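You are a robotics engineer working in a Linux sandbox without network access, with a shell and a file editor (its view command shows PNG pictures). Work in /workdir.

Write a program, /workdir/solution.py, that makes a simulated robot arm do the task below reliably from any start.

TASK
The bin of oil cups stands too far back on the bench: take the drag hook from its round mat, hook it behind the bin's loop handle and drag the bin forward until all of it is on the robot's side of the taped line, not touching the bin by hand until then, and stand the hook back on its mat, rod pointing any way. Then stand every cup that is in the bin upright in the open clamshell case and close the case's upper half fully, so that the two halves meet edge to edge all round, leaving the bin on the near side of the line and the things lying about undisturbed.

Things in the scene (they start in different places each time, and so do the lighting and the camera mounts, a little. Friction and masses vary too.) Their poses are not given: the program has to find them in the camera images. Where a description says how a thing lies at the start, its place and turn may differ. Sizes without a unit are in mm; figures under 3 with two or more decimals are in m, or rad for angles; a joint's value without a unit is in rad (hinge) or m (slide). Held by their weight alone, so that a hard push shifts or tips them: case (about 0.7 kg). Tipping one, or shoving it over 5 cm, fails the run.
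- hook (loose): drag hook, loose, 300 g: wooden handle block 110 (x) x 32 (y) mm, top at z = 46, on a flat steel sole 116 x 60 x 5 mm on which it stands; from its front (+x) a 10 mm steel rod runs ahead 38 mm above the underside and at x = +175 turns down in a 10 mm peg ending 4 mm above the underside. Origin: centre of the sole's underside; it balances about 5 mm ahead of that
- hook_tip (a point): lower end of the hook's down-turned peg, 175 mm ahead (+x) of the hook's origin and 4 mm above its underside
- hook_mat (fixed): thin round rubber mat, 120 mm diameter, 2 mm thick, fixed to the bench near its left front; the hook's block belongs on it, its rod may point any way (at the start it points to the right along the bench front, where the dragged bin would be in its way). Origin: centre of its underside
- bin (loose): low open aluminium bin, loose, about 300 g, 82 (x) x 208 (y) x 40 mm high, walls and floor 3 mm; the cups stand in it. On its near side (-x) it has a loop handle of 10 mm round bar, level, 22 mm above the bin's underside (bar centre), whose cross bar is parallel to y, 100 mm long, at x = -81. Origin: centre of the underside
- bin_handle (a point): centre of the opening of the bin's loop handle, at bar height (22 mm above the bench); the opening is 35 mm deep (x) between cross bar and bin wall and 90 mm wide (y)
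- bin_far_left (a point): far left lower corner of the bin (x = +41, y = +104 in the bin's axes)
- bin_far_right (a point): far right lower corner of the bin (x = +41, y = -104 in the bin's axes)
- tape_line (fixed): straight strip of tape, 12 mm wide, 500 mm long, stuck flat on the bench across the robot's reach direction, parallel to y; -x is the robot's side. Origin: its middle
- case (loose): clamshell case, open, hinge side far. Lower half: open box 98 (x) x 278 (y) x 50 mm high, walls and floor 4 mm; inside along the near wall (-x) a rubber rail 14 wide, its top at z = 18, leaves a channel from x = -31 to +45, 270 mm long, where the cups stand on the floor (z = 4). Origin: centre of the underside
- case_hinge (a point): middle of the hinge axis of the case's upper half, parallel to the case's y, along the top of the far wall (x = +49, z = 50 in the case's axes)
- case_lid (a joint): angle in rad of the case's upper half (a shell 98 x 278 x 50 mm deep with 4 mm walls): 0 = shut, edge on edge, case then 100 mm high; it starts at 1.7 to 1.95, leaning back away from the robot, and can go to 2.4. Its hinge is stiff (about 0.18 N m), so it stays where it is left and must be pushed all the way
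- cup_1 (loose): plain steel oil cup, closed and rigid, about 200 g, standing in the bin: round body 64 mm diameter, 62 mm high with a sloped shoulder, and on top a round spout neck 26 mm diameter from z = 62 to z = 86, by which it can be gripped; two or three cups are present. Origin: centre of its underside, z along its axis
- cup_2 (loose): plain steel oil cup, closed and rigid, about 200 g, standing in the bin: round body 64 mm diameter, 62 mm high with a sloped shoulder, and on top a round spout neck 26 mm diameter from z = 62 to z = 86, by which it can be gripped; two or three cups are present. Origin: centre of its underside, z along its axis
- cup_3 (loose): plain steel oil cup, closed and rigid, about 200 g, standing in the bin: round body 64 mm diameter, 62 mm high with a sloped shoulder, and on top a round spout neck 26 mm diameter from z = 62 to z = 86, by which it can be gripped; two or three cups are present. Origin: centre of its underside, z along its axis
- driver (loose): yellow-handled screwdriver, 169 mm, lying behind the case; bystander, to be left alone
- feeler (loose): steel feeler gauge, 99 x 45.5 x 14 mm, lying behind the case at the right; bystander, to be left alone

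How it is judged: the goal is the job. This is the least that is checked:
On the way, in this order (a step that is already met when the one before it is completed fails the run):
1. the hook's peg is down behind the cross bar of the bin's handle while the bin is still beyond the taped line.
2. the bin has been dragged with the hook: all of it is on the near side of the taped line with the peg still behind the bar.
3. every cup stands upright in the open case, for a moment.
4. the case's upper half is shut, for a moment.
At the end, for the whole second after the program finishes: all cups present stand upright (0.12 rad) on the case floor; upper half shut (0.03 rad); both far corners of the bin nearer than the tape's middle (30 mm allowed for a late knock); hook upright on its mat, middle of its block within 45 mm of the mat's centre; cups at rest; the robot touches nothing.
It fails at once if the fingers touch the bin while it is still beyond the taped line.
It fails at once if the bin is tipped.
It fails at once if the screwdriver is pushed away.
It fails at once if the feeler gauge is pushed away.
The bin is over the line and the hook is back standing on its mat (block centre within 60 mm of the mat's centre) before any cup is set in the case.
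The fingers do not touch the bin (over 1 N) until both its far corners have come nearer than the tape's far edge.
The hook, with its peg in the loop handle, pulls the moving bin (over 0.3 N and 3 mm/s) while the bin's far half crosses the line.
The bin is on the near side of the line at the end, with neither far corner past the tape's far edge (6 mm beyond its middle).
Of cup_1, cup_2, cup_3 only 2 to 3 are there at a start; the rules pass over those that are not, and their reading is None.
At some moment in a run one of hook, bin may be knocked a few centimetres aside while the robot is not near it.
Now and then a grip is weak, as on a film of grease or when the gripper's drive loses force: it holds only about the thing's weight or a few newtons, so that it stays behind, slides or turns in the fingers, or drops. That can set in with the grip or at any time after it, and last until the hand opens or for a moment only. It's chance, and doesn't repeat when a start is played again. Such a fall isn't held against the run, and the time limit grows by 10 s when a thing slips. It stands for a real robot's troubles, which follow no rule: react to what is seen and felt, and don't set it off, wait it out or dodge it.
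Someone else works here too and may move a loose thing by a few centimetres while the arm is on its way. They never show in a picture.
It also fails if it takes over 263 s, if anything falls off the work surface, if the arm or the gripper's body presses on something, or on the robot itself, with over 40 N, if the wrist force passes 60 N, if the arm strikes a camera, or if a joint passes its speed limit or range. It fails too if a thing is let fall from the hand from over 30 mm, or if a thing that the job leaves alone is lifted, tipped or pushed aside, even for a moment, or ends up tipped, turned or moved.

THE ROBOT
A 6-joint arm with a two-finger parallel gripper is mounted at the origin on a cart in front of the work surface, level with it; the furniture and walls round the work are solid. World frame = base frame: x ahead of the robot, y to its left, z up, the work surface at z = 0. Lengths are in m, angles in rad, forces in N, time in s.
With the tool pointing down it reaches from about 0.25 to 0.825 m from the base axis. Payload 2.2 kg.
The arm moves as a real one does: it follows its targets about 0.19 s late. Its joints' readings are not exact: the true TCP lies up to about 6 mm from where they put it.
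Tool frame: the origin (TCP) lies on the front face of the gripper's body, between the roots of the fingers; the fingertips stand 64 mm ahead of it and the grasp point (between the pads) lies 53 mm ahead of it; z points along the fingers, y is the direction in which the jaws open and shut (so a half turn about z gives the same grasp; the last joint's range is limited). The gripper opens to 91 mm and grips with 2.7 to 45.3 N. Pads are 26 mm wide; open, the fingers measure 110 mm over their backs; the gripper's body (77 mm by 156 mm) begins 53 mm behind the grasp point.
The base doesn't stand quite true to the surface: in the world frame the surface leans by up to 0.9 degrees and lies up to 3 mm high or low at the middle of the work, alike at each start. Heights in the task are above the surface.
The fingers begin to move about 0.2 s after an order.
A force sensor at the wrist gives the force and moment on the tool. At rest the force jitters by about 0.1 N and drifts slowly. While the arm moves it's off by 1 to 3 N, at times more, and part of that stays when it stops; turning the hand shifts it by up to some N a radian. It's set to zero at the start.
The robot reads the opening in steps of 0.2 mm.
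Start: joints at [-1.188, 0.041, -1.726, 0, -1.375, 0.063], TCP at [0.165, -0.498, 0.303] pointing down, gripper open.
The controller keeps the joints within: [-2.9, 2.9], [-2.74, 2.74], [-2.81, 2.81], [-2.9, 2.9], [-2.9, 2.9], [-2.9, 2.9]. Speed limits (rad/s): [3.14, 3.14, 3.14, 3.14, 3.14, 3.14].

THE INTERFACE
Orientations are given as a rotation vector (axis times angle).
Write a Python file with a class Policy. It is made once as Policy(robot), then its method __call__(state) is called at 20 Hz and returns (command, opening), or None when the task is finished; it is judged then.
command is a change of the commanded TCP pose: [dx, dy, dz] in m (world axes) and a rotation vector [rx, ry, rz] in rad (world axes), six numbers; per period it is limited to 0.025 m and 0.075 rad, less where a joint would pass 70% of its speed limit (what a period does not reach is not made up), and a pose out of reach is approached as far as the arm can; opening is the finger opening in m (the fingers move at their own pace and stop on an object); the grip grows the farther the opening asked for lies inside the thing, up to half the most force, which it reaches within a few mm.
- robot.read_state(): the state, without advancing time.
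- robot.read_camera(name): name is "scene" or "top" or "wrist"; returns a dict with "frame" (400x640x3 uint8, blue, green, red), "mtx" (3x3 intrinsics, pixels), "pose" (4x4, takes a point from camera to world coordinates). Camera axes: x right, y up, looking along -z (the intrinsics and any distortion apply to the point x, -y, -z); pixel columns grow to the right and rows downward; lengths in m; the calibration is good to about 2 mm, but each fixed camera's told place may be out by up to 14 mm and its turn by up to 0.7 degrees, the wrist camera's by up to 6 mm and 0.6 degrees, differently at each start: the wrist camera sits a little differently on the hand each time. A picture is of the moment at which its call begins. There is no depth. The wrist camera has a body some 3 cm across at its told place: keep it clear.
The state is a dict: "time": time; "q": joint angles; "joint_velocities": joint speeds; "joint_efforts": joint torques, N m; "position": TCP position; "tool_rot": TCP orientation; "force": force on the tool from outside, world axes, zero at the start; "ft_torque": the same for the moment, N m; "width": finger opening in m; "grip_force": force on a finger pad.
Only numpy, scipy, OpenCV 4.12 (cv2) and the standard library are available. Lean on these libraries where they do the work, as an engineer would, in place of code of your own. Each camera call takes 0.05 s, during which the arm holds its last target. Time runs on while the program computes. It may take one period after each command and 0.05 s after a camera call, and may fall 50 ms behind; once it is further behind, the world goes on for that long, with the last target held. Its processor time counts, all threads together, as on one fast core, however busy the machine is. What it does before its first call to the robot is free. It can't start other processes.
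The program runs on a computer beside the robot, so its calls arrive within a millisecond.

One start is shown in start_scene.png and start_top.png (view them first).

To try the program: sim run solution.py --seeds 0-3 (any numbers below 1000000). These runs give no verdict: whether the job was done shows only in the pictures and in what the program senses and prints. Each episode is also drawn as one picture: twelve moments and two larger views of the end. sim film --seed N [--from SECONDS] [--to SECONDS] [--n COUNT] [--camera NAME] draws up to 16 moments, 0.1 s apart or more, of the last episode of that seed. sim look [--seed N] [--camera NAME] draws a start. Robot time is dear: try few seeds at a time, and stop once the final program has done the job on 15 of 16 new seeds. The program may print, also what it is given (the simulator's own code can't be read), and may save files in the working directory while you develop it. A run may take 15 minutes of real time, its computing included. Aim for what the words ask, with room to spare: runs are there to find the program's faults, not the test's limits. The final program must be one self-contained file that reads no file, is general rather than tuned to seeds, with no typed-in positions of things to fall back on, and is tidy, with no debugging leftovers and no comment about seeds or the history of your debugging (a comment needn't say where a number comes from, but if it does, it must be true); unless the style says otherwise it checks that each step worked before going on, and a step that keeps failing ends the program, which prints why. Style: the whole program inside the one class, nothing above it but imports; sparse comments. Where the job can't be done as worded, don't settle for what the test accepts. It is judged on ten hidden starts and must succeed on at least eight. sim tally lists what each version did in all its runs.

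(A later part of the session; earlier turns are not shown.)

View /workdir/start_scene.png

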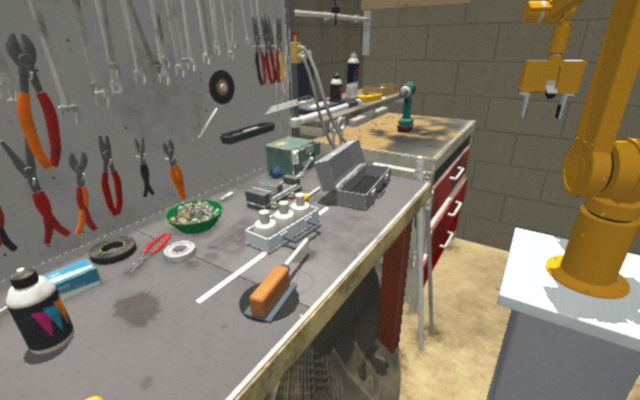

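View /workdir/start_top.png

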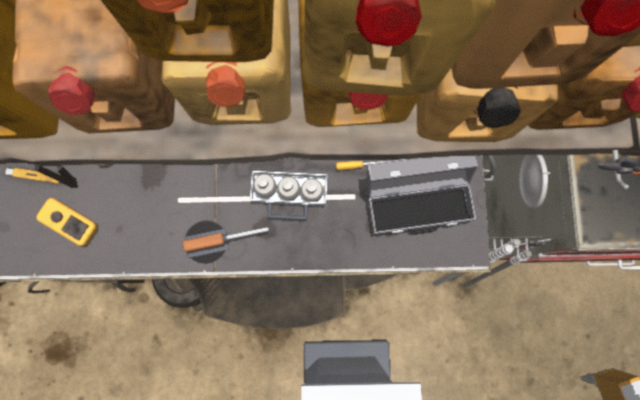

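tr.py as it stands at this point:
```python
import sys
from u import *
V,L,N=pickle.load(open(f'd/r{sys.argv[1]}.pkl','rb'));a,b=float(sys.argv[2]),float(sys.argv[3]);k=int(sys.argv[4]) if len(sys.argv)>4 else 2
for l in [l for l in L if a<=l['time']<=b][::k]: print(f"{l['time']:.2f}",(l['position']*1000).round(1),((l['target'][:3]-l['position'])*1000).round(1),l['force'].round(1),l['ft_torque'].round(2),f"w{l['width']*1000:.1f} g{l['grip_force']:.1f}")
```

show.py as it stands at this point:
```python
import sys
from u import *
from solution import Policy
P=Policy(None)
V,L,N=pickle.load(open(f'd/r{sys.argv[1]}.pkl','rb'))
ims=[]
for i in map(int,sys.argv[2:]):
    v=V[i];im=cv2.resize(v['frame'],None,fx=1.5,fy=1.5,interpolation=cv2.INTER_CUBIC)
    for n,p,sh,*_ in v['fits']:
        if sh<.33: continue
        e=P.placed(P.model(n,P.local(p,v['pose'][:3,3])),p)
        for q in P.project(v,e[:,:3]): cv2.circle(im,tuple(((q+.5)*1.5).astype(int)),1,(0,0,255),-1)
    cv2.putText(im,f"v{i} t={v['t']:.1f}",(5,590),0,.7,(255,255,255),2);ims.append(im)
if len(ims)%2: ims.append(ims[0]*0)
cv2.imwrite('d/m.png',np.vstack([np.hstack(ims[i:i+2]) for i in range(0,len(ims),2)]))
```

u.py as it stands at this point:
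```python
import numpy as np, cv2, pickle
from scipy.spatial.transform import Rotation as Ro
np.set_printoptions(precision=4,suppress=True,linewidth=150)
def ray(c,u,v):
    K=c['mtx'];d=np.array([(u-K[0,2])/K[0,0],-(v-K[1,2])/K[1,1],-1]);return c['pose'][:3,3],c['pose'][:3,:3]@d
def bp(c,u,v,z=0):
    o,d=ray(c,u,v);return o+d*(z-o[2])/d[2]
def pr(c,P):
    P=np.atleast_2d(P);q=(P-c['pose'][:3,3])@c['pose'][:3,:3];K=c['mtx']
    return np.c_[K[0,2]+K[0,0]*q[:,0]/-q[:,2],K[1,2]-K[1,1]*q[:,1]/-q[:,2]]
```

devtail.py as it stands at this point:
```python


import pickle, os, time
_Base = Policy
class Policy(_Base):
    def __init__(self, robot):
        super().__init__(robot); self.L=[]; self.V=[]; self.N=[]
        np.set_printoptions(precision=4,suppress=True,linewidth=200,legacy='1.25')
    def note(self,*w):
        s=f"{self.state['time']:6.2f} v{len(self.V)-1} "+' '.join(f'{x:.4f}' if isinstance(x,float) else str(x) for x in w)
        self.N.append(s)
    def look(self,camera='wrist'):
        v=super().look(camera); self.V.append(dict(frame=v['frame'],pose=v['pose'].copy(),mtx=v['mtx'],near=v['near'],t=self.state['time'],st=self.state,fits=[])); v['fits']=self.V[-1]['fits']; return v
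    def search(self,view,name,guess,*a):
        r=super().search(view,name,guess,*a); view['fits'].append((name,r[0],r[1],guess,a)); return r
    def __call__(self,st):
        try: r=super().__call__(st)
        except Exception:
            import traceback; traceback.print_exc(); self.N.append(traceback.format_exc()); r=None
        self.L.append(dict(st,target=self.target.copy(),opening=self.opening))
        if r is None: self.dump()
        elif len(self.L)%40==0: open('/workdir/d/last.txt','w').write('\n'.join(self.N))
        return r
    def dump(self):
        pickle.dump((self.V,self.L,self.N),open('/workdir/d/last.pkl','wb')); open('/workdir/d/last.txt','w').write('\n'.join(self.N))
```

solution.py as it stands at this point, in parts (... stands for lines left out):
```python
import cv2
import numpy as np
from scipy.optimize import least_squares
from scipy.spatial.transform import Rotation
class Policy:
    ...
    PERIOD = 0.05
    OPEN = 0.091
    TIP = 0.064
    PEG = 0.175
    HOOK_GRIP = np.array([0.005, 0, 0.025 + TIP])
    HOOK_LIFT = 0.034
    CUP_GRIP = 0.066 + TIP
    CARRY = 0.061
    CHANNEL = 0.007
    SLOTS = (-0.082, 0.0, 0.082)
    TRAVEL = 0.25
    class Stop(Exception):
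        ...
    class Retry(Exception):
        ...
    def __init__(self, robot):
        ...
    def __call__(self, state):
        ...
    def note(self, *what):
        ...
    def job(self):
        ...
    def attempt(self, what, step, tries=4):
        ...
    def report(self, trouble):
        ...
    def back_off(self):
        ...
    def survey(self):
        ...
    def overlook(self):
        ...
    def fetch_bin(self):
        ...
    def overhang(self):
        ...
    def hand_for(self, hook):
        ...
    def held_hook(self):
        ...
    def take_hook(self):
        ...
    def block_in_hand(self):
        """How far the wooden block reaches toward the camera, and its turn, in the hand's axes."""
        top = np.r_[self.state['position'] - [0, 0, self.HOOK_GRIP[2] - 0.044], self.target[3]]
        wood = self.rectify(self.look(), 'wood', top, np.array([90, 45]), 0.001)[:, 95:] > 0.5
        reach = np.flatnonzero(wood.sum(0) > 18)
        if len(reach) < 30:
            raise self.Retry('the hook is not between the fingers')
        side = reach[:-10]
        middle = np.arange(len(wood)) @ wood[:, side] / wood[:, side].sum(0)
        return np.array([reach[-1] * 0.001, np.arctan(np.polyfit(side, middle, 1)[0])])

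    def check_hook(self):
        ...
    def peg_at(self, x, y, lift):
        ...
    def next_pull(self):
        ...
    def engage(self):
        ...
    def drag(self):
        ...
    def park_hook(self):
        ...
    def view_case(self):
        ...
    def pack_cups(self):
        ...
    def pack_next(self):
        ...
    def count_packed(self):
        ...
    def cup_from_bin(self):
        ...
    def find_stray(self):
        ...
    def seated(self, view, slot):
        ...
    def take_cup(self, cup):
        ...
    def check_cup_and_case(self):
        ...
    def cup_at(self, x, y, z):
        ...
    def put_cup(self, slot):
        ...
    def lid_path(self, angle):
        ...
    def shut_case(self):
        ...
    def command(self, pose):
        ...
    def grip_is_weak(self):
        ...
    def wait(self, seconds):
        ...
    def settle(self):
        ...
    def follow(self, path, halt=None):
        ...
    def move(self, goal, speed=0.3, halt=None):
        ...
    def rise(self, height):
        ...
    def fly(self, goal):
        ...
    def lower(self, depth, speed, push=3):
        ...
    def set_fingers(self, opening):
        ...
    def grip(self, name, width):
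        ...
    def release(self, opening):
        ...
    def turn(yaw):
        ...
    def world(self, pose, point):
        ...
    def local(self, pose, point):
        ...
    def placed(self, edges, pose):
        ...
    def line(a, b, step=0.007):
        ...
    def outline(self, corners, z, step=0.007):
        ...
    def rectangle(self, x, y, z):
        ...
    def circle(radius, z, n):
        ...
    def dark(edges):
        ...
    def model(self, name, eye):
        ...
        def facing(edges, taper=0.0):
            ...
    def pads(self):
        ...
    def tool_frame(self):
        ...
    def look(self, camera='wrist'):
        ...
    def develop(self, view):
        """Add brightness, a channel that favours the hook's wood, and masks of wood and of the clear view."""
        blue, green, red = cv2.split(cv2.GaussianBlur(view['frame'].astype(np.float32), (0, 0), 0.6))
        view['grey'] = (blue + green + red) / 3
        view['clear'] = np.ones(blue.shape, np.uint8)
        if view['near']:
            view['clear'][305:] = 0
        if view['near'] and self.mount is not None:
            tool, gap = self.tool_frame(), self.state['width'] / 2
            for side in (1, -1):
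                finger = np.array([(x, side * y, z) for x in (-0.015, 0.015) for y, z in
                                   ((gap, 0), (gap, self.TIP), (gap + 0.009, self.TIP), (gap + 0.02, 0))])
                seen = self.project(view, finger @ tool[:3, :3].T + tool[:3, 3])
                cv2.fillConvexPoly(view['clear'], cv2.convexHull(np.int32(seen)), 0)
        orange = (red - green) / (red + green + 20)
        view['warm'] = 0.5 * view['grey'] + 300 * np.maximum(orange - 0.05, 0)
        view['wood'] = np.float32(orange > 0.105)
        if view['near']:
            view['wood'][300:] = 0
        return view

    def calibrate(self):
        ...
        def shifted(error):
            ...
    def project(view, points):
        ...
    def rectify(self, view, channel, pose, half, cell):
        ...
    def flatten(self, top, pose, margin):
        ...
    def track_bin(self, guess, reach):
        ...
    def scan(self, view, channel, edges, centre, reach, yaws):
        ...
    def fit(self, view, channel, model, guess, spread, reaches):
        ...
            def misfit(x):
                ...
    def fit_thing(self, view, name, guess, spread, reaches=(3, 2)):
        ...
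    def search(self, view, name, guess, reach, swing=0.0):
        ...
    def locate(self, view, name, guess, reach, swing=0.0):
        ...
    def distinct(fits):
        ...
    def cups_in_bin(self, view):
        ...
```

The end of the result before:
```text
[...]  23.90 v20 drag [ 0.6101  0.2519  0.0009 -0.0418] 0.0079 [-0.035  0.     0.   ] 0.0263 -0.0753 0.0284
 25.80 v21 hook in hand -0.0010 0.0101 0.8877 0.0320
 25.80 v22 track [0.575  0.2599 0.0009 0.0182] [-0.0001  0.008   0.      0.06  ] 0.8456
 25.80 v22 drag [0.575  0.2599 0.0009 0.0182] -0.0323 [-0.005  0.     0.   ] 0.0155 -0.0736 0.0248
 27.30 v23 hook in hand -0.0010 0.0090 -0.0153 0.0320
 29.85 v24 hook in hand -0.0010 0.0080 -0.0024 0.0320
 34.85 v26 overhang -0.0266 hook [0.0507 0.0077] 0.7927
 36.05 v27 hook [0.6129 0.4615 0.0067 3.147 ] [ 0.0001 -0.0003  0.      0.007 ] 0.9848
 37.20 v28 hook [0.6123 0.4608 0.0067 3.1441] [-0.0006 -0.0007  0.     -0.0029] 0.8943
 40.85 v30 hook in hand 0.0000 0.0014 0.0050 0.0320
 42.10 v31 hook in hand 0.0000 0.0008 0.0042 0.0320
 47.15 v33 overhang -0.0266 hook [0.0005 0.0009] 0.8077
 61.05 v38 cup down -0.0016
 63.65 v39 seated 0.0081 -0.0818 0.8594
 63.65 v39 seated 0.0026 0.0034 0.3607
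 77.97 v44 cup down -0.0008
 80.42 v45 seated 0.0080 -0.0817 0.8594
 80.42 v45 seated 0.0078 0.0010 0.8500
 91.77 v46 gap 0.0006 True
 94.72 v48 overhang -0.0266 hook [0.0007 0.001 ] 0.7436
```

```bash
cd /workdir; python3 tr.py 12 60.5 61.8 1; python3 show.py 12 6 8 38 45; cp d/m.png d/m0.png; python3 -c "
from u import *
o=[]
for k in (4,16,8):
    f=pickle.load(open(f'd/p{k}.pkl','rb'))['top']['frame'];o.append(cv2.resize(f[200:280,170:300],None,fx=4,fy=4))
    b,g,r=cv2.split(f[200:280,170:300].astype(float));m=(r-b)/(r+b+20)>.25;print(k,f[200:280,170:300][m].mean(0))
"
```

View /workdir/d/m0.png

View /workdir/pics/film_33_7.png

```text
60.50 [ 540.  -120.2  145.2] [-0.1  0.4 -5.9] [-0.2  0.2 -1.7] [ 0.03 -0.02  0.01] w24.4 g22.6
60.55 [ 539.9 -120.2  144.1] [-0.   0.4 -5.9] [ 0.1 -0.  -1.7] [ 0.03 -0.03  0.  ] w24.4 g22.6
60.60 [ 539.9 -120.2  143. ] [-0.   0.4 -5.9] [ 0.2 -0.2 -1.7] [ 0.03 -0.02  0.01] w24.4 g22.6
60.65 [ 539.9 -120.2  141.9] [-0.1  0.4 -5.9] [ 0.1  0.1 -1.8] [ 0.03 -0.03  0.01] w24.4 g22.6
60.70 [ 540.  -120.2  140.9] [-0.1  0.4 -6. ] [-0.1  0.1 -1.9] [ 0.03 -0.02  0.  ] w24.4 g22.6
60.75 [ 540.  -120.2  139.7] [-0.1  0.4 -5.9] [-0.1  0.2 -2.1] [ 0.03 -0.02  0.01] w24.4 g22.6
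60.80 [ 540.  -120.1  138.7] [-0.1  0.4 -5.9] [-0.2  0.2 -2.1] [ 0.03 -0.02  0.01] w24.4 g22.6
60.85 [ 540.  -120.2  137.6] [-0.1  0.4 -5.9] [-0.2 -0.3 -2. ] [ 0.03 -0.02  0.01] w24.4 g22.6
60.90 [ 540.  -120.2  136.5] [-0.1  0.4 -5.9] [ 0.  -0.3 -2. ] [ 0.04 -0.01 -0.  ] w24.4 g22.6
60.95 [ 539.9 -120.2  135.3] [-0.1  0.4 -5.9] [ 0.3  0.  -1.8] [ 0.03 -0.02  0.  ] w24.4 g22.6
61.00 [ 540.  -120.1  134.8] [0. 0. 0.] [-1.8  1.6 10. ] [0.26 0.38 0.  ] w24.4 g22.7
61.05 [ 540.1 -120.1  134.7] [-0.1 -0.   0.1] [-3.7  2.1 14.7] [0.37 0.67 0.  ] w24.4 g22.8
61.10 [ 540.2 -120.1  134.8] [-0.2  0.  -0. ] [-4.1  2.3 15.7] [0.4  0.77 0.01] w24.4 g22.8
61.15 [ 540.2 -120.   134.7] [-0.2 -0.   0.1] [-4.2  2.1 15.5] [0.38 0.77 0.  ] w24.4 g22.8
61.20 [ 540.2 -120.1  134.7] [-0.2 -0.   0.1] [-4.1  2.1 15.7] [0.4  0.77 0.01] w24.4 g22.8
61.25 [ 540.2 -120.1  134.8] [-0.2 -0.   0. ] [-4.3  2.2 15.7] [0.39 0.77 0.01] w24.4 g22.8
61.30 [ 539.9 -120.1  134.2] [0.1 0.  0.6] [-1.3 -0.  -1. ] [0.02 0.08 0.  ] w26.8 g0.0
61.35 [ 539.8 -120.2  134.2] [0.2 0.1 0.6] [-1.   0.4 -1.1] [0.03 0.04 0.  ] w31.2 g0.0
61.40 [ 540.  -120.3  134.4] [0.  0.2 0.4] [-0.1 -0.   0.1] [ 0.02 -0.02  0.  ] w36.4 g0.0
61.45 [ 540.  -120.4  134.4] [-0.   0.3  0.4] [0.3 0.1 1. ] [ 0.02 -0.05  0.  ] w41.8 g0.0
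61.50 [ 540.  -120.3  134.4] [0.  0.3 0.4] [ 0.  -0.   0.4] [ 0.02 -0.02  0.  ] w46.8 g0.0
61.55 [ 539.9 -120.4  134.3] [0.1 0.3 0.5] [-0.2  0.1 -0.3] [ 0.02 -0.    0.01] w48.8 g0.0
61.60 [ 539.9 -120.4  134.3] [0.1 0.3 0.5] [-0.2 -0.   0. ] [0.03 0.   0.  ] w49.6 g0.0
61.65 [ 539.9 -120.4  134.3] [0.1 0.3 0.5] [-0.1  0.   0. ] [ 0.02 -0.02 -0.  ] w49.8 g0.0
61.70 [ 539.9 -120.4  134.3] [0.1 0.3 0.5] [ 0.  -0.1  0.2] [ 0.02 -0.02 -0.  ] w50.0 g0.0
61.75 [ 539.9 -120.4  134.3] [0.1 0.3 0.5] [-0.  0. -0.] [ 0.01 -0.02 -0.  ] w50.0 g0.0
61.80 [ 539.9 -120.4  134.4] [0.1 0.3 1.7] [-0.1 -0.1  0.1] [ 0.02 -0.01 -0.01] w50.0 g0.0
4 [120.7357 183.9281 240.8964]
16 [116.8372 178.0689 235.2484]
8 [111.0892 174.7155 237.5096]
```

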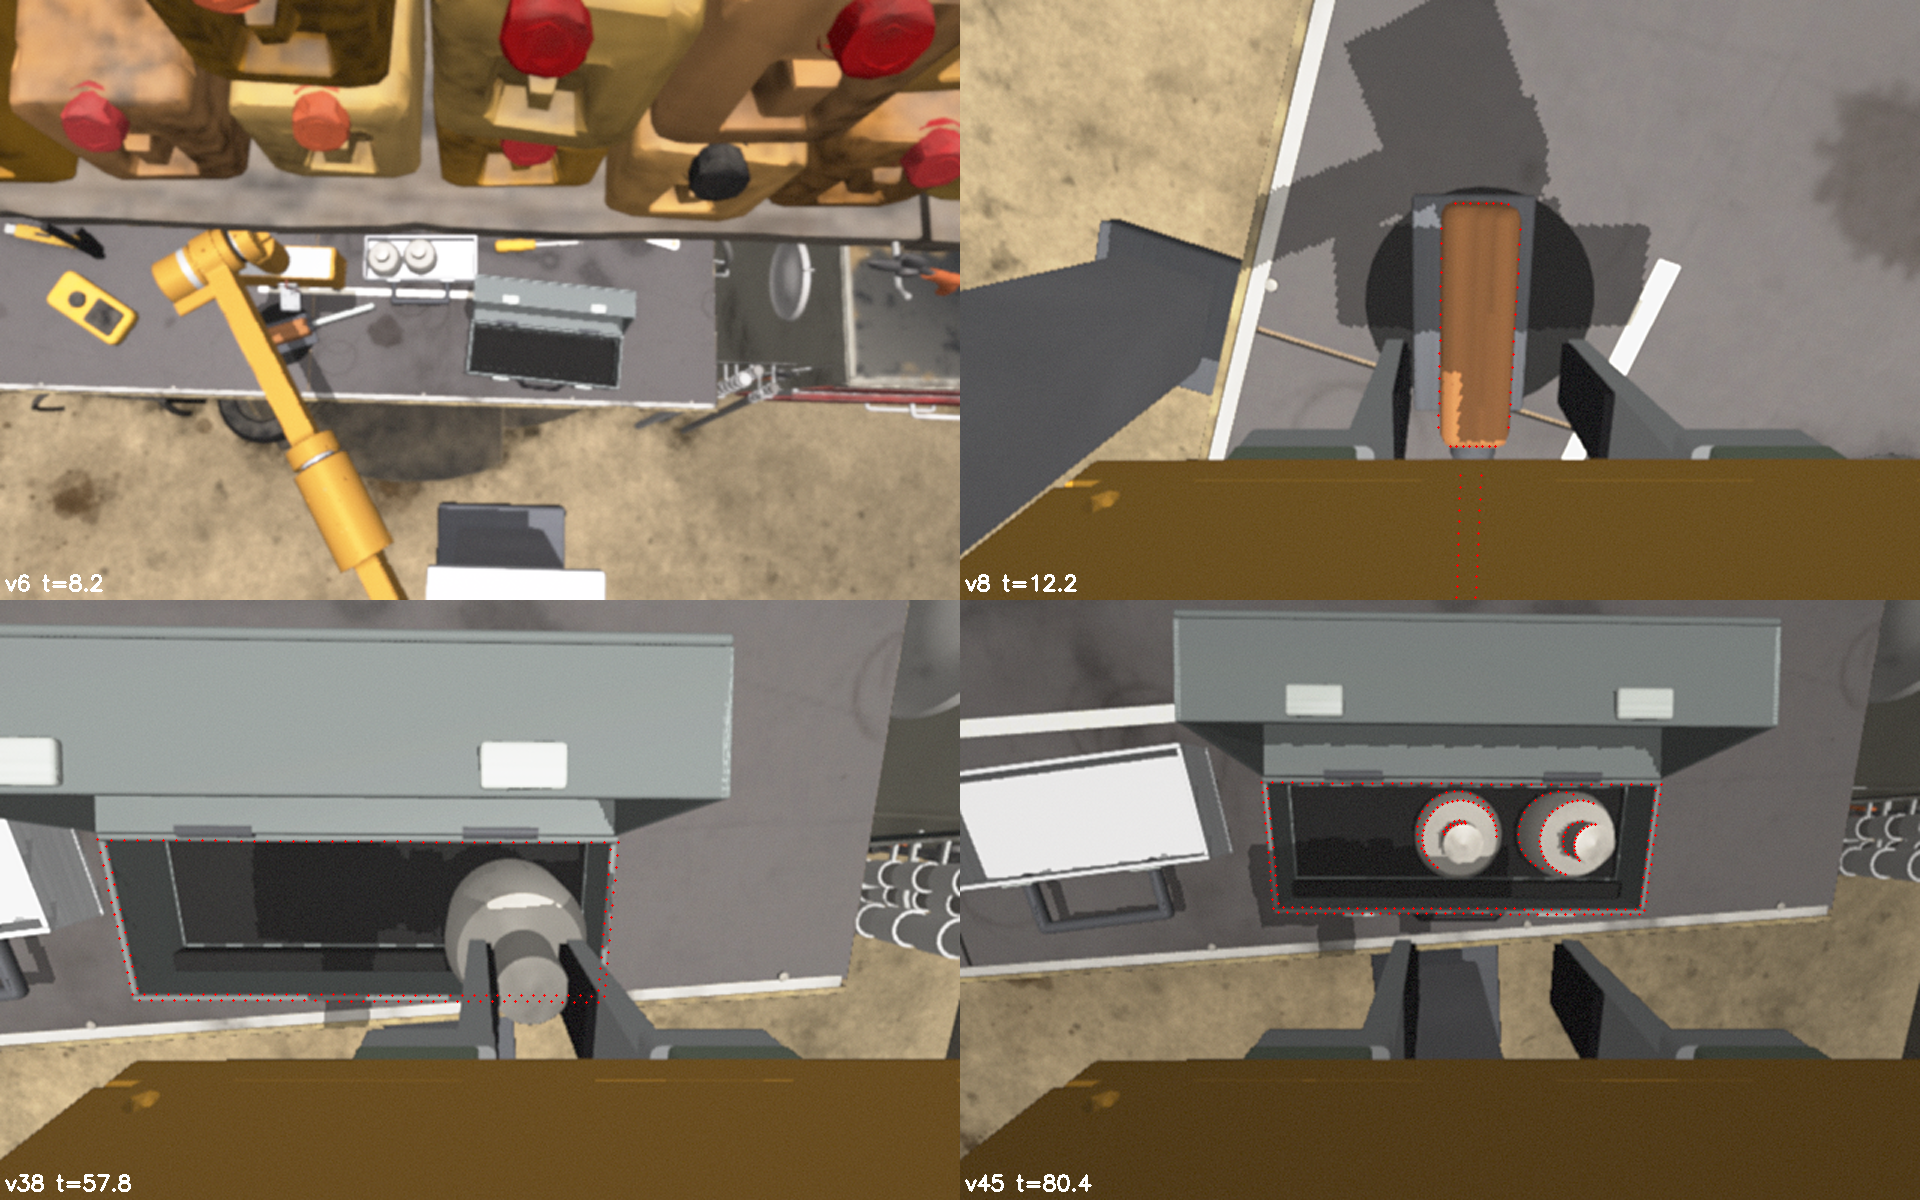

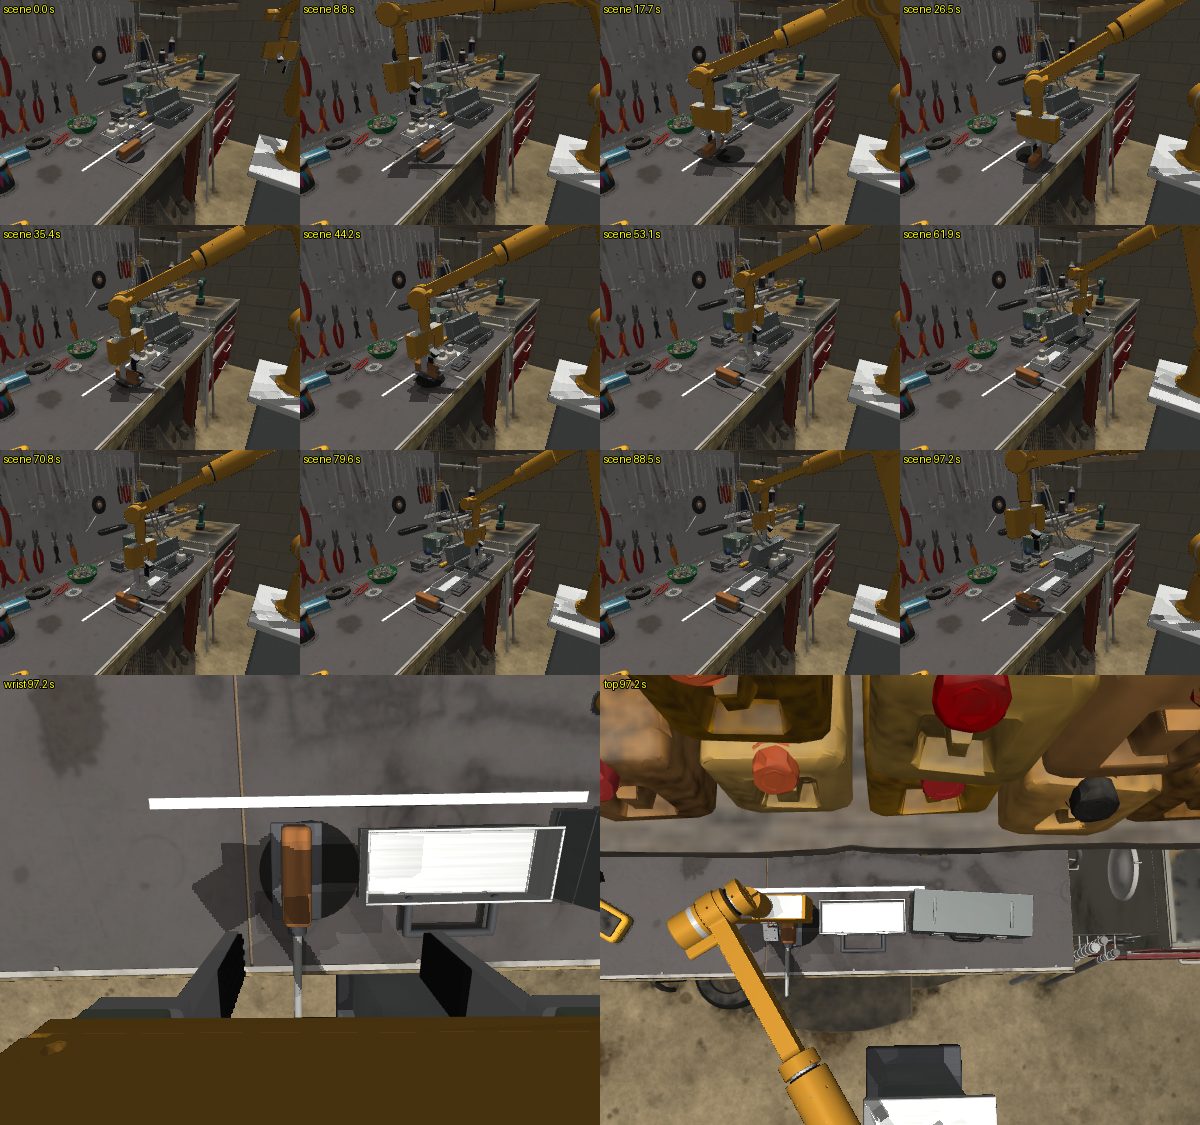

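```bash
cd /workdir; python3 - <<'E'
s=open('solution.py').read()
def rep(a,b):
    global s
    assert s.count(a)==1,a
    s=s.replace(a,b)
rep("np.float32(orange > 0.105)","np.float32((orange > 0.105) | ((red > 240) & (red - blue > 100)))")
rep('''        wood = self.rectify(self.look(), 'wood', top, np.array([90, 45]), 0.001)[:, 95:] > 0.5
''','''        wood = self.rectify(self.look(), 'wood', top, np.array([90, 45]), 0.001)[:, 95:] > 0.5
        _, blobs = cv2.connectedComponents(cv2.morphologyEx(np.uint8(wood), cv2.MORPH_OPEN, np.ones((5, 5))))
        wood = (blobs > 0) & (blobs == blobs[45, 5])
''')
open('solution.py','w').write(s)
E
sed -i "s#/workdir/d/last\.#/workdir/d/rSEED.#g" devtail.py
cat > go.sh <<'E'
#!/bin/bash
cd /workdir
one(){ s=$1; cat solution.py devtail.py ${EXTRA:-} | sed "s/rSEED/r$s/g" > dev_$s.py; sim run dev_$s.py --seeds $s | grep -v '^1 run' > d/o$s.txt; rm dev_$s.py; cat d/o$s.txt; }
export -f one
echo "$@" | tr ' ' '\n' | xargs -P 3 -I{} bash -c 'one {}'
E
cat > ends.py <<'E'
import sys,re
from u import *
o=[]
for s in sys.argv[1:]:
    f=re.search(r'picture: (\S+)',open(f'd/o{s}.txt').read())[1];im=cv2.imread(f)[-450:]
    t=cv2.resize(im[150:350,690:1190],None,fx=1.3,fy=1.3);cv2.putText(t,s,(5,250),0,.8,(0,0,255),2);o.append(t)
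while len(o)%3:o.append(o[0]*0)
cv2.imwrite('d/m.png',np.vstack([np.hstack(o[i:i+3]) for i in range(0,len(o),3)]))
E
time ./go.sh 1 4 5 8 13 16; python3 ends.py 1 4 5 8 13 16
```

View /workdir/d/m.png

```text
seed 4: ran (99.11 s, 2.31 s of it while the program computed)
  peaks (forces smoothed over 0.04 s; joint_speed as a share of its limit): {'wrist_N': 13.83, 'joint_speed': 0.4}
seed 4 drawn, picture: /workdir/pics/film_35_4.png
seed 5: ran (92.88 s, 2.18 s of it while the program computed)
  peaks (forces smoothed over 0.04 s; joint_speed as a share of its limit): {'wrist_N': 15.92, 'joint_speed': 0.39}; upsets: ['bin knocked at 54.2 s']
  printed:
    42 s: packing a cup: the fingers have no proper hold of the cup
seed 5 drawn, picture: /workdir/pics/film_37_5.png
seed 8: ran (83.97 s, 2.07 s of it while the program computed)
  peaks (forces smoothed over 0.04 s; joint_speed as a share of its limit): {'wrist_N': 15.2, 'joint_speed': 0.39}; upsets: ['bin knocked at 15.1 s', 'case was moved 16 mm at 43.7 s']
seed 8 drawn, picture: /workdir/pics/film_38_8.png
seed 13: ran (95.15 s, 2.1 s of it while the program computed)
  peaks (forces smoothed over 0.04 s; joint_speed as a share of its limit): {'wrist_N': 12.82, 'joint_speed': 0.4}; upsets: ['case was moved 32 mm at 3.5 s', 'hook knocked at 46.8 s']
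seed 13 drawn, picture: /workdir/pics/film_39_13.png
seed 1: stopped at 263.01 s: out of time (263.01 s, 1.93 s of it while the program computed)
  peaks (forces smoothed over 0.04 s; joint_speed as a share of its limit): {'wrist_N': 10.39, 'joint_speed': 0.39}; upsets: ['bin knocked at 38.7 s']
  printed:
    68 s: bringing the bin forward: bin or hook is still out of place
    115 s: bringing the bin forward: bin or hook is still out of place
    162 s: bringing the bin forward: bin or hook is still out of place
    209 s: bringing the bin forward: bin or hook is still out of place
    225 s: bringing the bin forward: the hook is not to be seen
seed 1 drawn, picture: /workdir/pics/film_36_1.png
seed 16: ran (83.32 s, 2.07 s of it while the program computed)
  peaks (forces smoothed over 0.04 s; joint_speed as a share of its limit): {'wrist_N': 14.33, 'joint_speed': 0.39}; upsets: ['case was moved 20 mm at 3.1 s']
seed 16 drawn, picture: /workdir/pics/film_40_16.png

real	6m32.035s
user	0m0.315s
sys	0m0.113s
```

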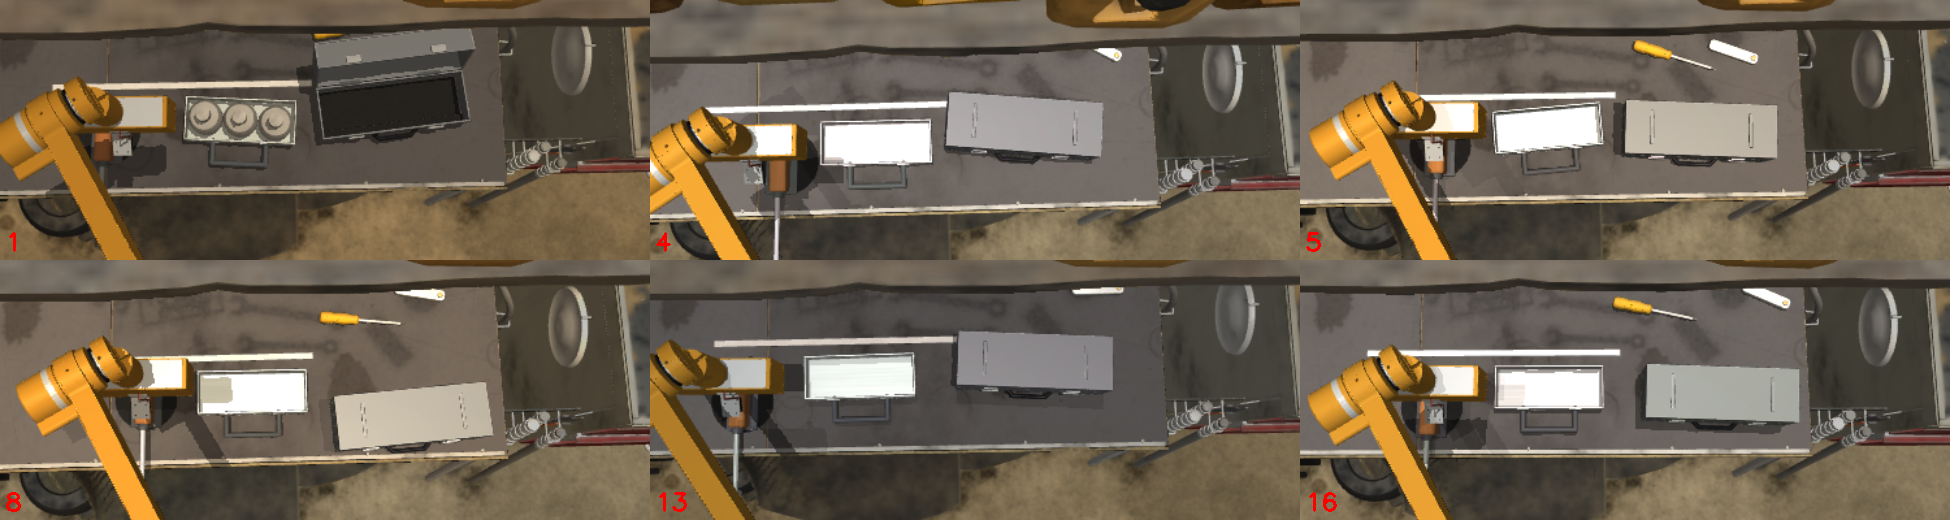

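```bash
cd /workdir; grep -E 'overhang|parked' d/r1.txt | head -8; for s in 4 5 8 13 16; do echo == $s; grep -hE 'overhang|gap|seated|down|track|shares|tape| mat ' d/r$s.txt | cut -c1-110; grep 'hook in hand' d/r$s.txt | awk '{if($8>m)m=$8; if($7>t)t=$7}END{print "torque",m,"twist",t}'; done; python3 tr.py 5 41 43 2; sim film --seed 1 --from 32 --to 36 --n 4 --camera wrist
```

```text
  7.91 v6 overhang 0.0667 hook [ 0.0051 -0.0041] 0.8571
 30.56 v22 parked [ 0.0002 -0.0002 -0.0323  0.0306] 0.0017
 33.56 v24 overhang -0.0260 hook [ 0.0025 -0.0185] 0.4844
 42.56 v29 parked [-0.     -0.0002 -0.0331 -0.0042] 0.0009
 45.51 v31 overhang -0.0259 hook [0.0025 0.0002] 0.5254
 54.41 v36 parked [ 0.0002 -0.0004 -0.0331 -0.0011] 0.0009
 57.36 v38 overhang -0.0260 hook [-0.0003  0.0003] 0.4746
 66.21 v43 parked [ 0.     -0.0001 -0.033   0.0072] 0.0010
== 4
  0.10 v1 mat [ 0.5387  0.3418  0.     -1.7208] [-0.0088 -0.007   0.      0.    ] 0.8714
  5.88 v3 cup shares [0.9219 0.2969 0.6377 0.2787 0.8571]
  7.40 v4 mat [ 0.5453  0.3442  0.0039 -1.7208] [0.0066 0.0024 0.0039 0.    ] 0.7714
  7.40 v4 tape [0.6501 0.2883 0.0011 0.0121] [-0.0227  0.1074  0.      0.0121] 0.8836
  7.90 v6 overhang 0.0961 hook [0.008 0.007] 0.9848
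 15.00 v11 track [0.7034 0.1808 0.0011 0.0426] [0. 0. 0. 0.] 0.9803
 16.30 v13 track [0.7034 0.1808 0.0011 0.0426] [0. 0. 0. 0.] 0.9803
 20.25 v16 track [0.6724 0.1742 0.0011 0.0026] [ 0.004  0.     0.    -0.04 ] 0.7444
 23.25 v18 track [0.6394 0.1742 0.0011 0.0026] [0.002 0.    0.    0.   ] 0.8248
 24.65 v20 track [0.6044 0.1742 0.0011 0.0026] [0. 0. 0. 0.] 0.6177
 25.80 v22 track [0.5775 0.1742 0.0011 0.0026] [-0.002 -0.     0.     0.   ] 0.6596
 34.90 v26 overhang -0.0316 hook [-0.0017  0.0091] 0.7105
 36.40 v27 cup shares [0.8889 0.3016 0.9355 0.2623 0.9677]
 48.66 v31 cup down -0.0018
 51.31 v32 seated 0.0083 -0.0826 0.9538
 51.31 v32 seated -0.0014 0.0096 0.3000
 53.01 v33 cup shares [0.2381 0.2258 0.9206 0.3548 0.8923]
 64.86 v37 cup down -0.0016
 67.26 v38 seated 0.0084 -0.0827 0.9385
 67.26 v38 seated 0.0080 0.0004 0.8833
 67.26 v38 seated -0.0052 0.0866 0.3651
 69.04 v39 cup shares [0.1875 0.0968 0.2105 0.3115 0.9524]
 80.85 v43 cup down -0.0007
 83.45 v44 seated 0.0082 -0.0826 0.9538
 83.45 v44 seated 0.0080 0.0003 0.8852
 83.45 v44 seated 0.0079 0.0827 0.9077
 94.71 v45 gap 0.0010 True
 97.56 v47 overhang -0.0317 hook [-0.0014  0.0091] 0.7105
torque 0.8322 twist 0.0190
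== 5
  0.10 v1 mat [ 0.5561  0.3448  0.     -1.4707] [-0.0079 -0.009   0.      0.    ] 0.8857
  5.77 v3 cup shares [0.1846 0.2812 0.9524 0.3175 0.8704]
  7.24 v4 mat [ 0.5542  0.3507  0.0019 -1.4707] [-0.0019  0.0059  0.0019  0.    ] 0.8036
  7.24 v4 tape [0.6513 0.2601 0.0005 0.0097] [-0.0196  0.1454  0.      0.0097] 0.8493
  7.64 v6 overhang 0.0899 hook [ 0.0075 -0.0005] 0.6620
 15.04 v11 track [0.7009 0.1147 0.0005 0.0171] [0. 0. 0. 0.] 0.9313
 16.29 v13 track [0.7009 0.1147 0.0005 0.0171] [0. 0. 0. 0.] 0.9317
 20.34 v16 track [ 0.6676  0.1276  0.0005 -0.0429] [ 0.0017 -0.0061  0.     -0.06  ] 0.8288
 21.54 v18 track [ 0.6346  0.1376  0.0005 -0.0029] [0.002 0.004 0.    0.04 ] 0.7919
 23.09 v20 track [0.6197 0.1368 0.0005 0.0571] [ 0.0201 -0.0009  0.      0.06  ] 0.5393
 26.24 v22 track [0.5827 0.1387 0.0005 0.0171] [-0.002  0.002  0.    -0.04 ] 0.5073
 35.94 v26 overhang -0.0203 hook [-0.0007 -0.0004] 0.7564
 37.49 v27 cup shares [0.1719 0.2258 0.8871 0.3279 0.9677]
 45.51 v30 cup shares [0.1406 0.2258 0.9167 0.3333 0.9677]
 57.92 v34 cup down -0.0023
 60.52 v35 seated 0.0081 -0.0817 0.9683
 60.52 v35 seated -0.0076 0.0110 0.3810
 62.27 v36 cup shares [0.1538 0.1613 0.2258 0.3175 0.9516]
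 74.65 v40 cup down -0.0012
 77.10 v41 seated 0.0080 -0.0818 0.9531
 77.10 v41 seated 0.0079 0.0006 0.8833
 88.50 v42 gap 0.0009 True
 91.35 v44 overhang -0.0186 hook [-0.0006 -0.0005] 0.7237
torque 0.8447 twist 0.0067
== 8
  0.10 v1 mat [ 0.5759  0.3198  0.     -1.7544] [ 0.0044 -0.012   0.      0.    ] 0.7857
  5.81 v3 cup shares [0.9531 0.3594 0.2419 0.2222 0.8923]
  7.35 v4 mat [ 0.5737  0.3301  0.0026 -1.7544] [-0.0022  0.0102  0.0026  0.    ] 0.8125
  7.35 v4 tape [0.6505 0.2682 0.0011 0.0098] [-0.0151  0.1404  0.      0.0098] 0.7877
  7.75 v6 overhang 0.0919 hook [-0.0067  0.0068] 0.9861
 14.75 v11 track [0.6959 0.1283 0.0011 0.0777] [0. 0. 0. 0.] 0.9022
 16.15 v13 track [0.6959 0.1283 0.0011 0.0777] [0. 0. 0. 0.] 0.9419
 20.10 v16 track [0.663  0.1244 0.0011 0.0177] [ 0.0021 -0.004   0.     -0.06  ] 0.8215
 21.25 v18 track [ 0.6278  0.1204  0.0011 -0.0423] [-0.0002 -0.004   0.     -0.06  ] 0.8021
 24.15 v20 track [ 0.5908  0.1224  0.0011 -0.0023] [-0.002  0.002  0.     0.04 ] 0.5843
 25.05 v22 track [0.5797 0.1244 0.0011 0.0177] [-0.     0.002  0.     0.02 ] 0.6917
 34.60 v26 overhang -0.0294 hook [ 0.0024 -0.0018] 0.9487
 36.05 v27 cup shares [0.9048 0.254  0.2459 0.2903 0.9365]
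 48.76 v31 cup down -0.0013
 51.41 v32 seated 0.0084 -0.0819 0.9844
 51.41 v32 seated 0.0087 -0.0116 0.4032
 53.33 v33 cup shares [0.2063 0.1905 0.2131 0.2063 0.9365]
 65.94 v37 cup down -0.0006
 68.34 v38 seated 0.0084 -0.0820 0.9844
 68.34 v38 seated 0.0084 0.0000 0.8852
 79.54 v39 gap 0.0016 True
 82.44 v41 overhang -0.0295 hook [ 0.0023 -0.0019] 0.9231
torque 0.7577 twist 0.0096
== 13
  0.10 v1 mat [ 0.5606  0.4542  0.     -1.5274] [ 0.0019 -0.0072  0.      0.    ] 0.8714
  6.20 v3 cup shares [0.8308 0.3016 0.2381 0.2097 0.9062]
  7.72 v4 mat [ 0.546   0.4467  0.0027 -1.5274] [-0.0146 -0.0075  0.0027  0.    ] 0.8947
  7.72 v4 tape [0.6613 0.2565 0.0019 0.01  ] [0.0071 0.0442 0.     0.01  ] 0.6164
  8.43 v6 overhang 0.0675 hook [-0.003   0.0065] 0.9863
 15.78 v11 track [ 0.684   0.2127  0.0019 -0.0317] [0. 0. 0. 0.] 0.9268
 17.23 v13 track [ 0.684   0.2127  0.0019 -0.0317] [0. 0. 0. 0.] 0.9416
 21.18 v16 track [ 0.649   0.2147  0.0019 -0.0117] [0.    0.002 0.    0.02 ] 0.8477
 22.68 v18 track [0.616  0.2167 0.0019 0.0083] [0.002 0.002 0.    0.02 ] 0.6818
 23.93 v20 track [0.5885 0.2166 0.0019 0.0283] [-0.002  -0.0001  0.      0.02  ] 0.7821
 33.77 v24 overhang -0.0296 hook [ 0.0047 -0.0013] 0.6957
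 35.23 v25 cup shares [0.7812 0.2381 0.2542 0.2034 0.9344]
 47.58 v29 cup down -0.0009
 50.18 v30 seated 0.0090 -0.0822 0.8413
 50.18 v30 seated -0.0075 0.0128 0.2903
 52.09 v31 cup shares [0.2063 0.2581 0.2881 0.2034 0.9516]
 64.53 v35 cup down 0.0004
 66.93 v36 seated 0.0086 -0.0823 0.8095
 66.93 v36 seated 0.0086 0.0000 0.8852
 78.24 v37 gap 0.0014 True
 81.19 v39 overhang -0.0296 hook [0.011  0.0429] 0.7927
 93.64 v46 overhang -0.0296 hook [ 0.0037 -0.001 ] 0.6761
torque 0.7101 twist 0.0094
== 16
  0.10 v1 mat [ 0.5304  0.3584  0.     -1.4655] [-0.0037 -0.0105  0.      0.    ] 0.8714
  5.77 v3 cup shares [0.2188 0.3226 0.75   0.3226 0.8852]
  7.33 v4 mat [ 0.5366  0.3733  0.0038 -1.4655] [0.0062 0.0149 0.0038 0.    ] 0.8333
  7.33 v4 tape [0.6449 0.2588 0.0011 0.0121] [-0.013   0.1121  0.      0.0121] 0.7808
  7.78 v6 overhang 0.0910 hook [0.0024 0.009 ] 0.9726
 15.18 v11 track [0.6886 0.147  0.0011 0.0864] [0. 0. 0. 0.] 0.9573
 16.68 v13 track [0.6886 0.147  0.0011 0.0864] [0. 0. 0. 0.] 0.9653
 20.63 v16 track [0.6536 0.147  0.0011 0.0664] [ 0.    0.    0.   -0.02] 0.8257
 21.93 v18 track [0.6186 0.147  0.0011 0.0464] [ 0.    0.    0.   -0.02] 0.8128
 23.28 v20 track [0.5816 0.145  0.0011 0.0064] [-0.002 -0.002  0.    -0.04 ] 0.7679
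 23.93 v22 track [ 0.5747  0.145   0.0011 -0.0136] [ 0.    0.    0.   -0.02] 0.8200
 33.88 v26 overhang -0.0301 hook [-0.0006 -0.001 ] 0.6197
 35.33 v27 cup shares [0.2857 0.2742 0.918  0.3559 0.9355]
 48.05 v31 cup down -0.0025
 50.65 v32 seated 0.0083 -0.0820 0.9062
 50.65 v32 seated -0.0030 -0.0012 0.2951
 52.50 v33 cup shares [0.1905 0.2742 0.3    0.2623 0.9355]
 65.16 v37 cup down -0.0015
 67.56 v38 seated 0.0084 -0.0820 0.8750
 67.56 v38 seated 0.0080 0.0005 0.9016
 78.86 v39 gap 0.0012 True
 81.81 v41 overhang -0.0301 hook [-0.0002 -0.001 ] 0.7101
torque 0.6593 twist 0.0139
41.01 [586.8 139.  137.7] [-0.1  0.4 -2.9] [-0.  -0.9  0.3] [-0.01  0.    0.02] w60.0 g0.0
41.11 [586.8 139.  136.2] [-0.   0.4 -1.4] [-0.4 -0.3  0.3] [0.01 0.   0.02] w60.0 g0.0
41.21 [586.8 139.  135.7] [-0.1  0.4 -1. ] [-0.2 -0.4  0.3] [ 0.   -0.    0.01] w60.0 g0.0
41.31 [586.9 139.  135.7] [-0.2  0.4 -0.9] [-0.1 -0.5  0.4] [0.   0.   0.02] w60.0 g0.0
41.41 [586.9 139.  135.7] [-0.1  0.4 -0.9] [-0.1 -0.6  0.4] [ 0.01 -0.    0.01] w57.6 g0.0
41.51 [586.9 139.  135.6] [-0.2  0.4 -0.9] [ 0.  -0.5  0.3] [0.01 0.   0.01] w48.0 g0.0
41.61 [586.9 139.  135.6] [-0.1  0.4 -0.9] [-0.1 -0.4  0.2] [ 0.01 -0.    0.01] w37.0 g0.0
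41.71 [586.9 139.  135.6] [-0.2  0.4 -0.8] [-0.1  0.6  0.8] [ 0.25 -0.01  0.01] w26.0 g0.7
41.81 [586.8 139.  135.5] [-0.1  0.4 -0.8] [ 0.  -0.2 -1. ] [ 0.05 -0.    0.01] w24.4 g22.5
41.91 [586.9 139.  135.6] [-0.1  0.3 -0.9] [-0.5  0.6  1.1] [0.24 0.05 0.01] w24.4 g16.9
42.01 [586.9 139.  135.6] [-0.2  0.4 -0.9] [-0.3  0.3  1. ] [0.19 0.02 0.02] w24.6 g14.6
42.11 [586.8 139.  135.6] [-0.1  0.4 -0.8] [-0.3  0.3  0.9] [0.2  0.02 0.01] w24.6 g14.5
42.21 [586.9 139.  135.6] [-0.1  0.4 -0.9] [-0.3  0.2  1.1] [0.2  0.02 0.02] w24.6 g14.5
42.31 [586.9 139.  135.6] [-0.1  0.4 -0.9] [-0.5  0.2  1. ] [0.2  0.03 0.02] w24.6 g14.5
42.41 [586.9 139.  135.6] [-0.1  0.4 -1.8] [-0.3  0.2  0.8] [0.2  0.03 0.01] w24.6 g14.5
42.51 [586.9 139.  135.6] [-0.1  0.4 -3.8] [-0.4  0.4  0.9] [0.2  0.03 0.02] w24.6 g14.5
42.61 [587.2 139.1 135.2] [-0.4  0.3 -5.4] [-0.7 -0.1  2.4] [0.11 0.1  0.03] w24.6 g14.5
42.71 [587.5 139.2 133.9] [-0.8  0.2 -6. ] [-0.1 -0.1  2.4] [ 0.13 -0.01  0.03] w24.6 g14.5
42.81 [587.1 139.1 131.5] [-0.4  0.3 -5.7] [-0.4  0.4  2.2] [ 0.23 -0.02  0.03] w24.6 g14.5
42.91 [587.  139.1 129.5] [0. 0. 0.] [-0.5  1.   5.5] [0.4  0.08 0.04] w24.8 g15.5
picture: /workdir/pics/part_1_1.png
```

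View /workdir/pics/part_1_1.png

```bash
cd /workdir; grep -E ' hook \[|not' d/r1.txt | awk '{print $1,$3,$NF}' | tr '\n' ';'; grep -E '^ *22[0-9]\.' d/r1.txt; python3 show.py 16 26 41; cp d/m.png d/m0.png
```

View /workdir/d/m0.png

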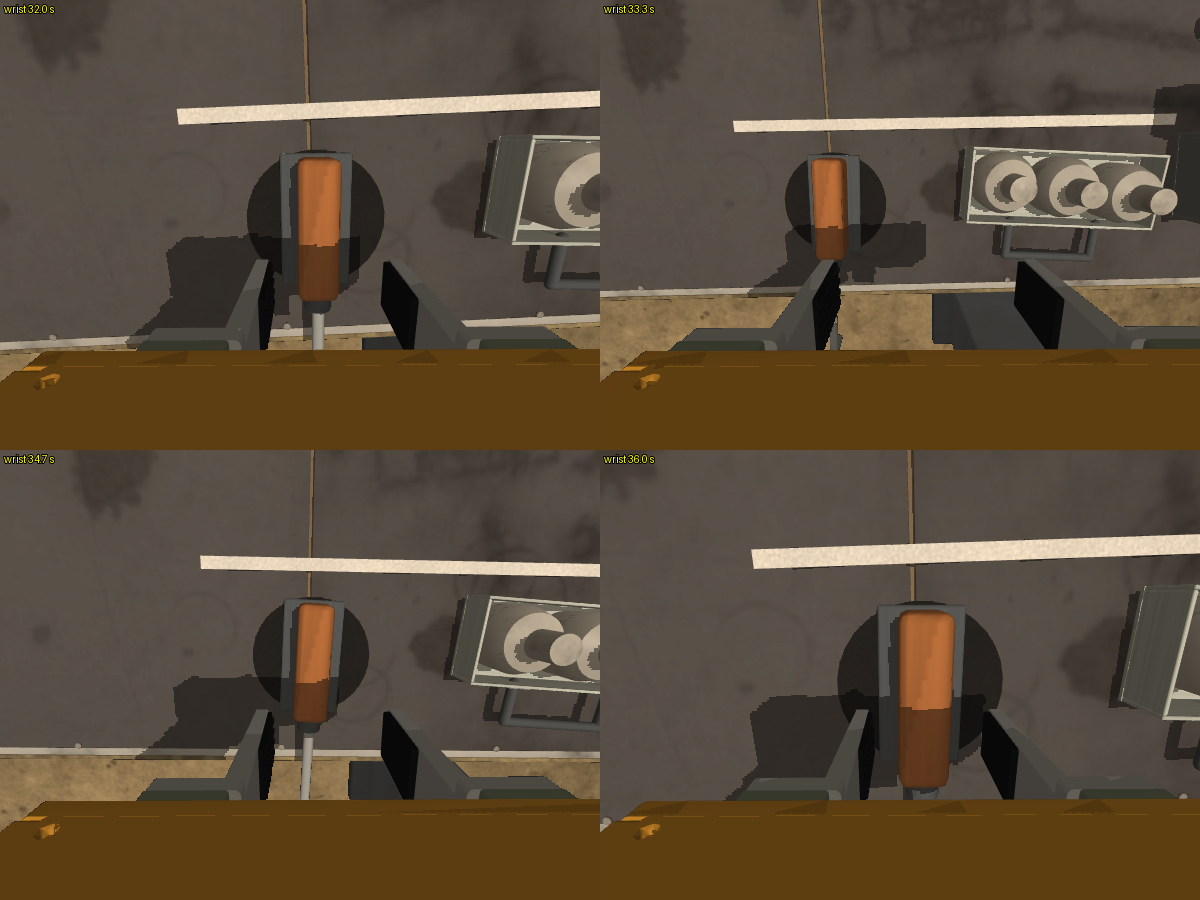

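```text
0.10 hook 0.9024;7.91 overhang 0.8571;10.31 hook 0.9848;11.46 hook 0.7724;33.56 overhang 0.4844;34.86 hook 0.8636;36.01 hook 0.9553;45.51 overhang 0.5254;46.81 hook 0.7879;47.96 hook 0.9553;57.36 overhang 0.4746;58.61 hook 0.8485;59.76 hook 0.9350;69.31 overhang 0.4426;70.56 hook 0.8182;71.71 hook 0.9350;81.01 overhang 0.4915;82.26 hook 0.8636;83.41 hook 0.9553;92.76 overhang 0.4194;94.01 hook 0.8636;95.16 hook 0.9553;104.51 overhang 0.5000;105.76 hook 0.7727;106.91 hook 0.8130;116.46 overhang 0.4590;117.71 hook 0.8636;118.86 hook 0.9553;128.31 overhang 0.5000;129.56 hook 0.7727;130.71 hook 0.8537;140.11 overhang 0.4472;141.41 hook 0.8485;142.56 hook 0.9350;151.91 overhang 0.5172;153.11 hook 0.8485;154.26 hook 0.9553;163.76 overhang 0.4675;165.01 hook 0.8636;166.16 hook 0.9146;175.51 overhang 0.4590;176.71 hook 0.8636;177.86 hook 0.9553;187.26 overhang 0.5000;188.51 hook 0.8636;189.66 hook 0.9350;199.01 overhang 0.4828;200.26 hook 0.8182;201.46 hook 0.9553;210.91 overhang 0.5000;212.16 hook 0.7576;213.36 hook 0.9146;222.76 overhang 0.5254;223.96 hook 0.7879;225.11 hook 0.4878;227.21 overhang 0.4516;228.46 hook 0.8030;229.66 hook 0.8333;239.01 overhang 0.4426;240.28 hook 0.8636;241.47 hook 0.8740;250.82 overhang 0.4500;252.07 hook 0.8636;253.28 hook 0.9146;222.76 v135 bin [ 0.5797  0.1425 -0.0011 -0.0459] [ 0.      0.     -0.0017 -0.0002] 0.9573
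222.76 v136 overhang -0.0259 hook [ 0.0024 -0.0003] 0.5254
223.96 v137 hook [0.5589 0.3982 0.0076 3.1445] [-0.0008  0.0007  0.     -0.0169] 0.7879
225.11 v138 hook [0.5589 0.3955 0.0076 3.0758] [ 0.     -0.0027  0.     -0.0687] 0.4878
227.21 v139 bin [ 0.5797  0.1425 -0.0011 -0.0455] [-0.     -0.     -0.0017  0.0004] 0.9573
227.21 v140 overhang -0.0260 hook [-0.001  0.   ] 0.4516
228.46 v141 hook [0.562  0.3984 0.0076 3.1404] [ 0.0032  0.0001  0.     -0.0041] 0.8030
229.66 v142 hook [0.5592 0.3977 0.0076 3.1421] [-0.0028 -0.0006  0.      0.0017] 0.8333
```

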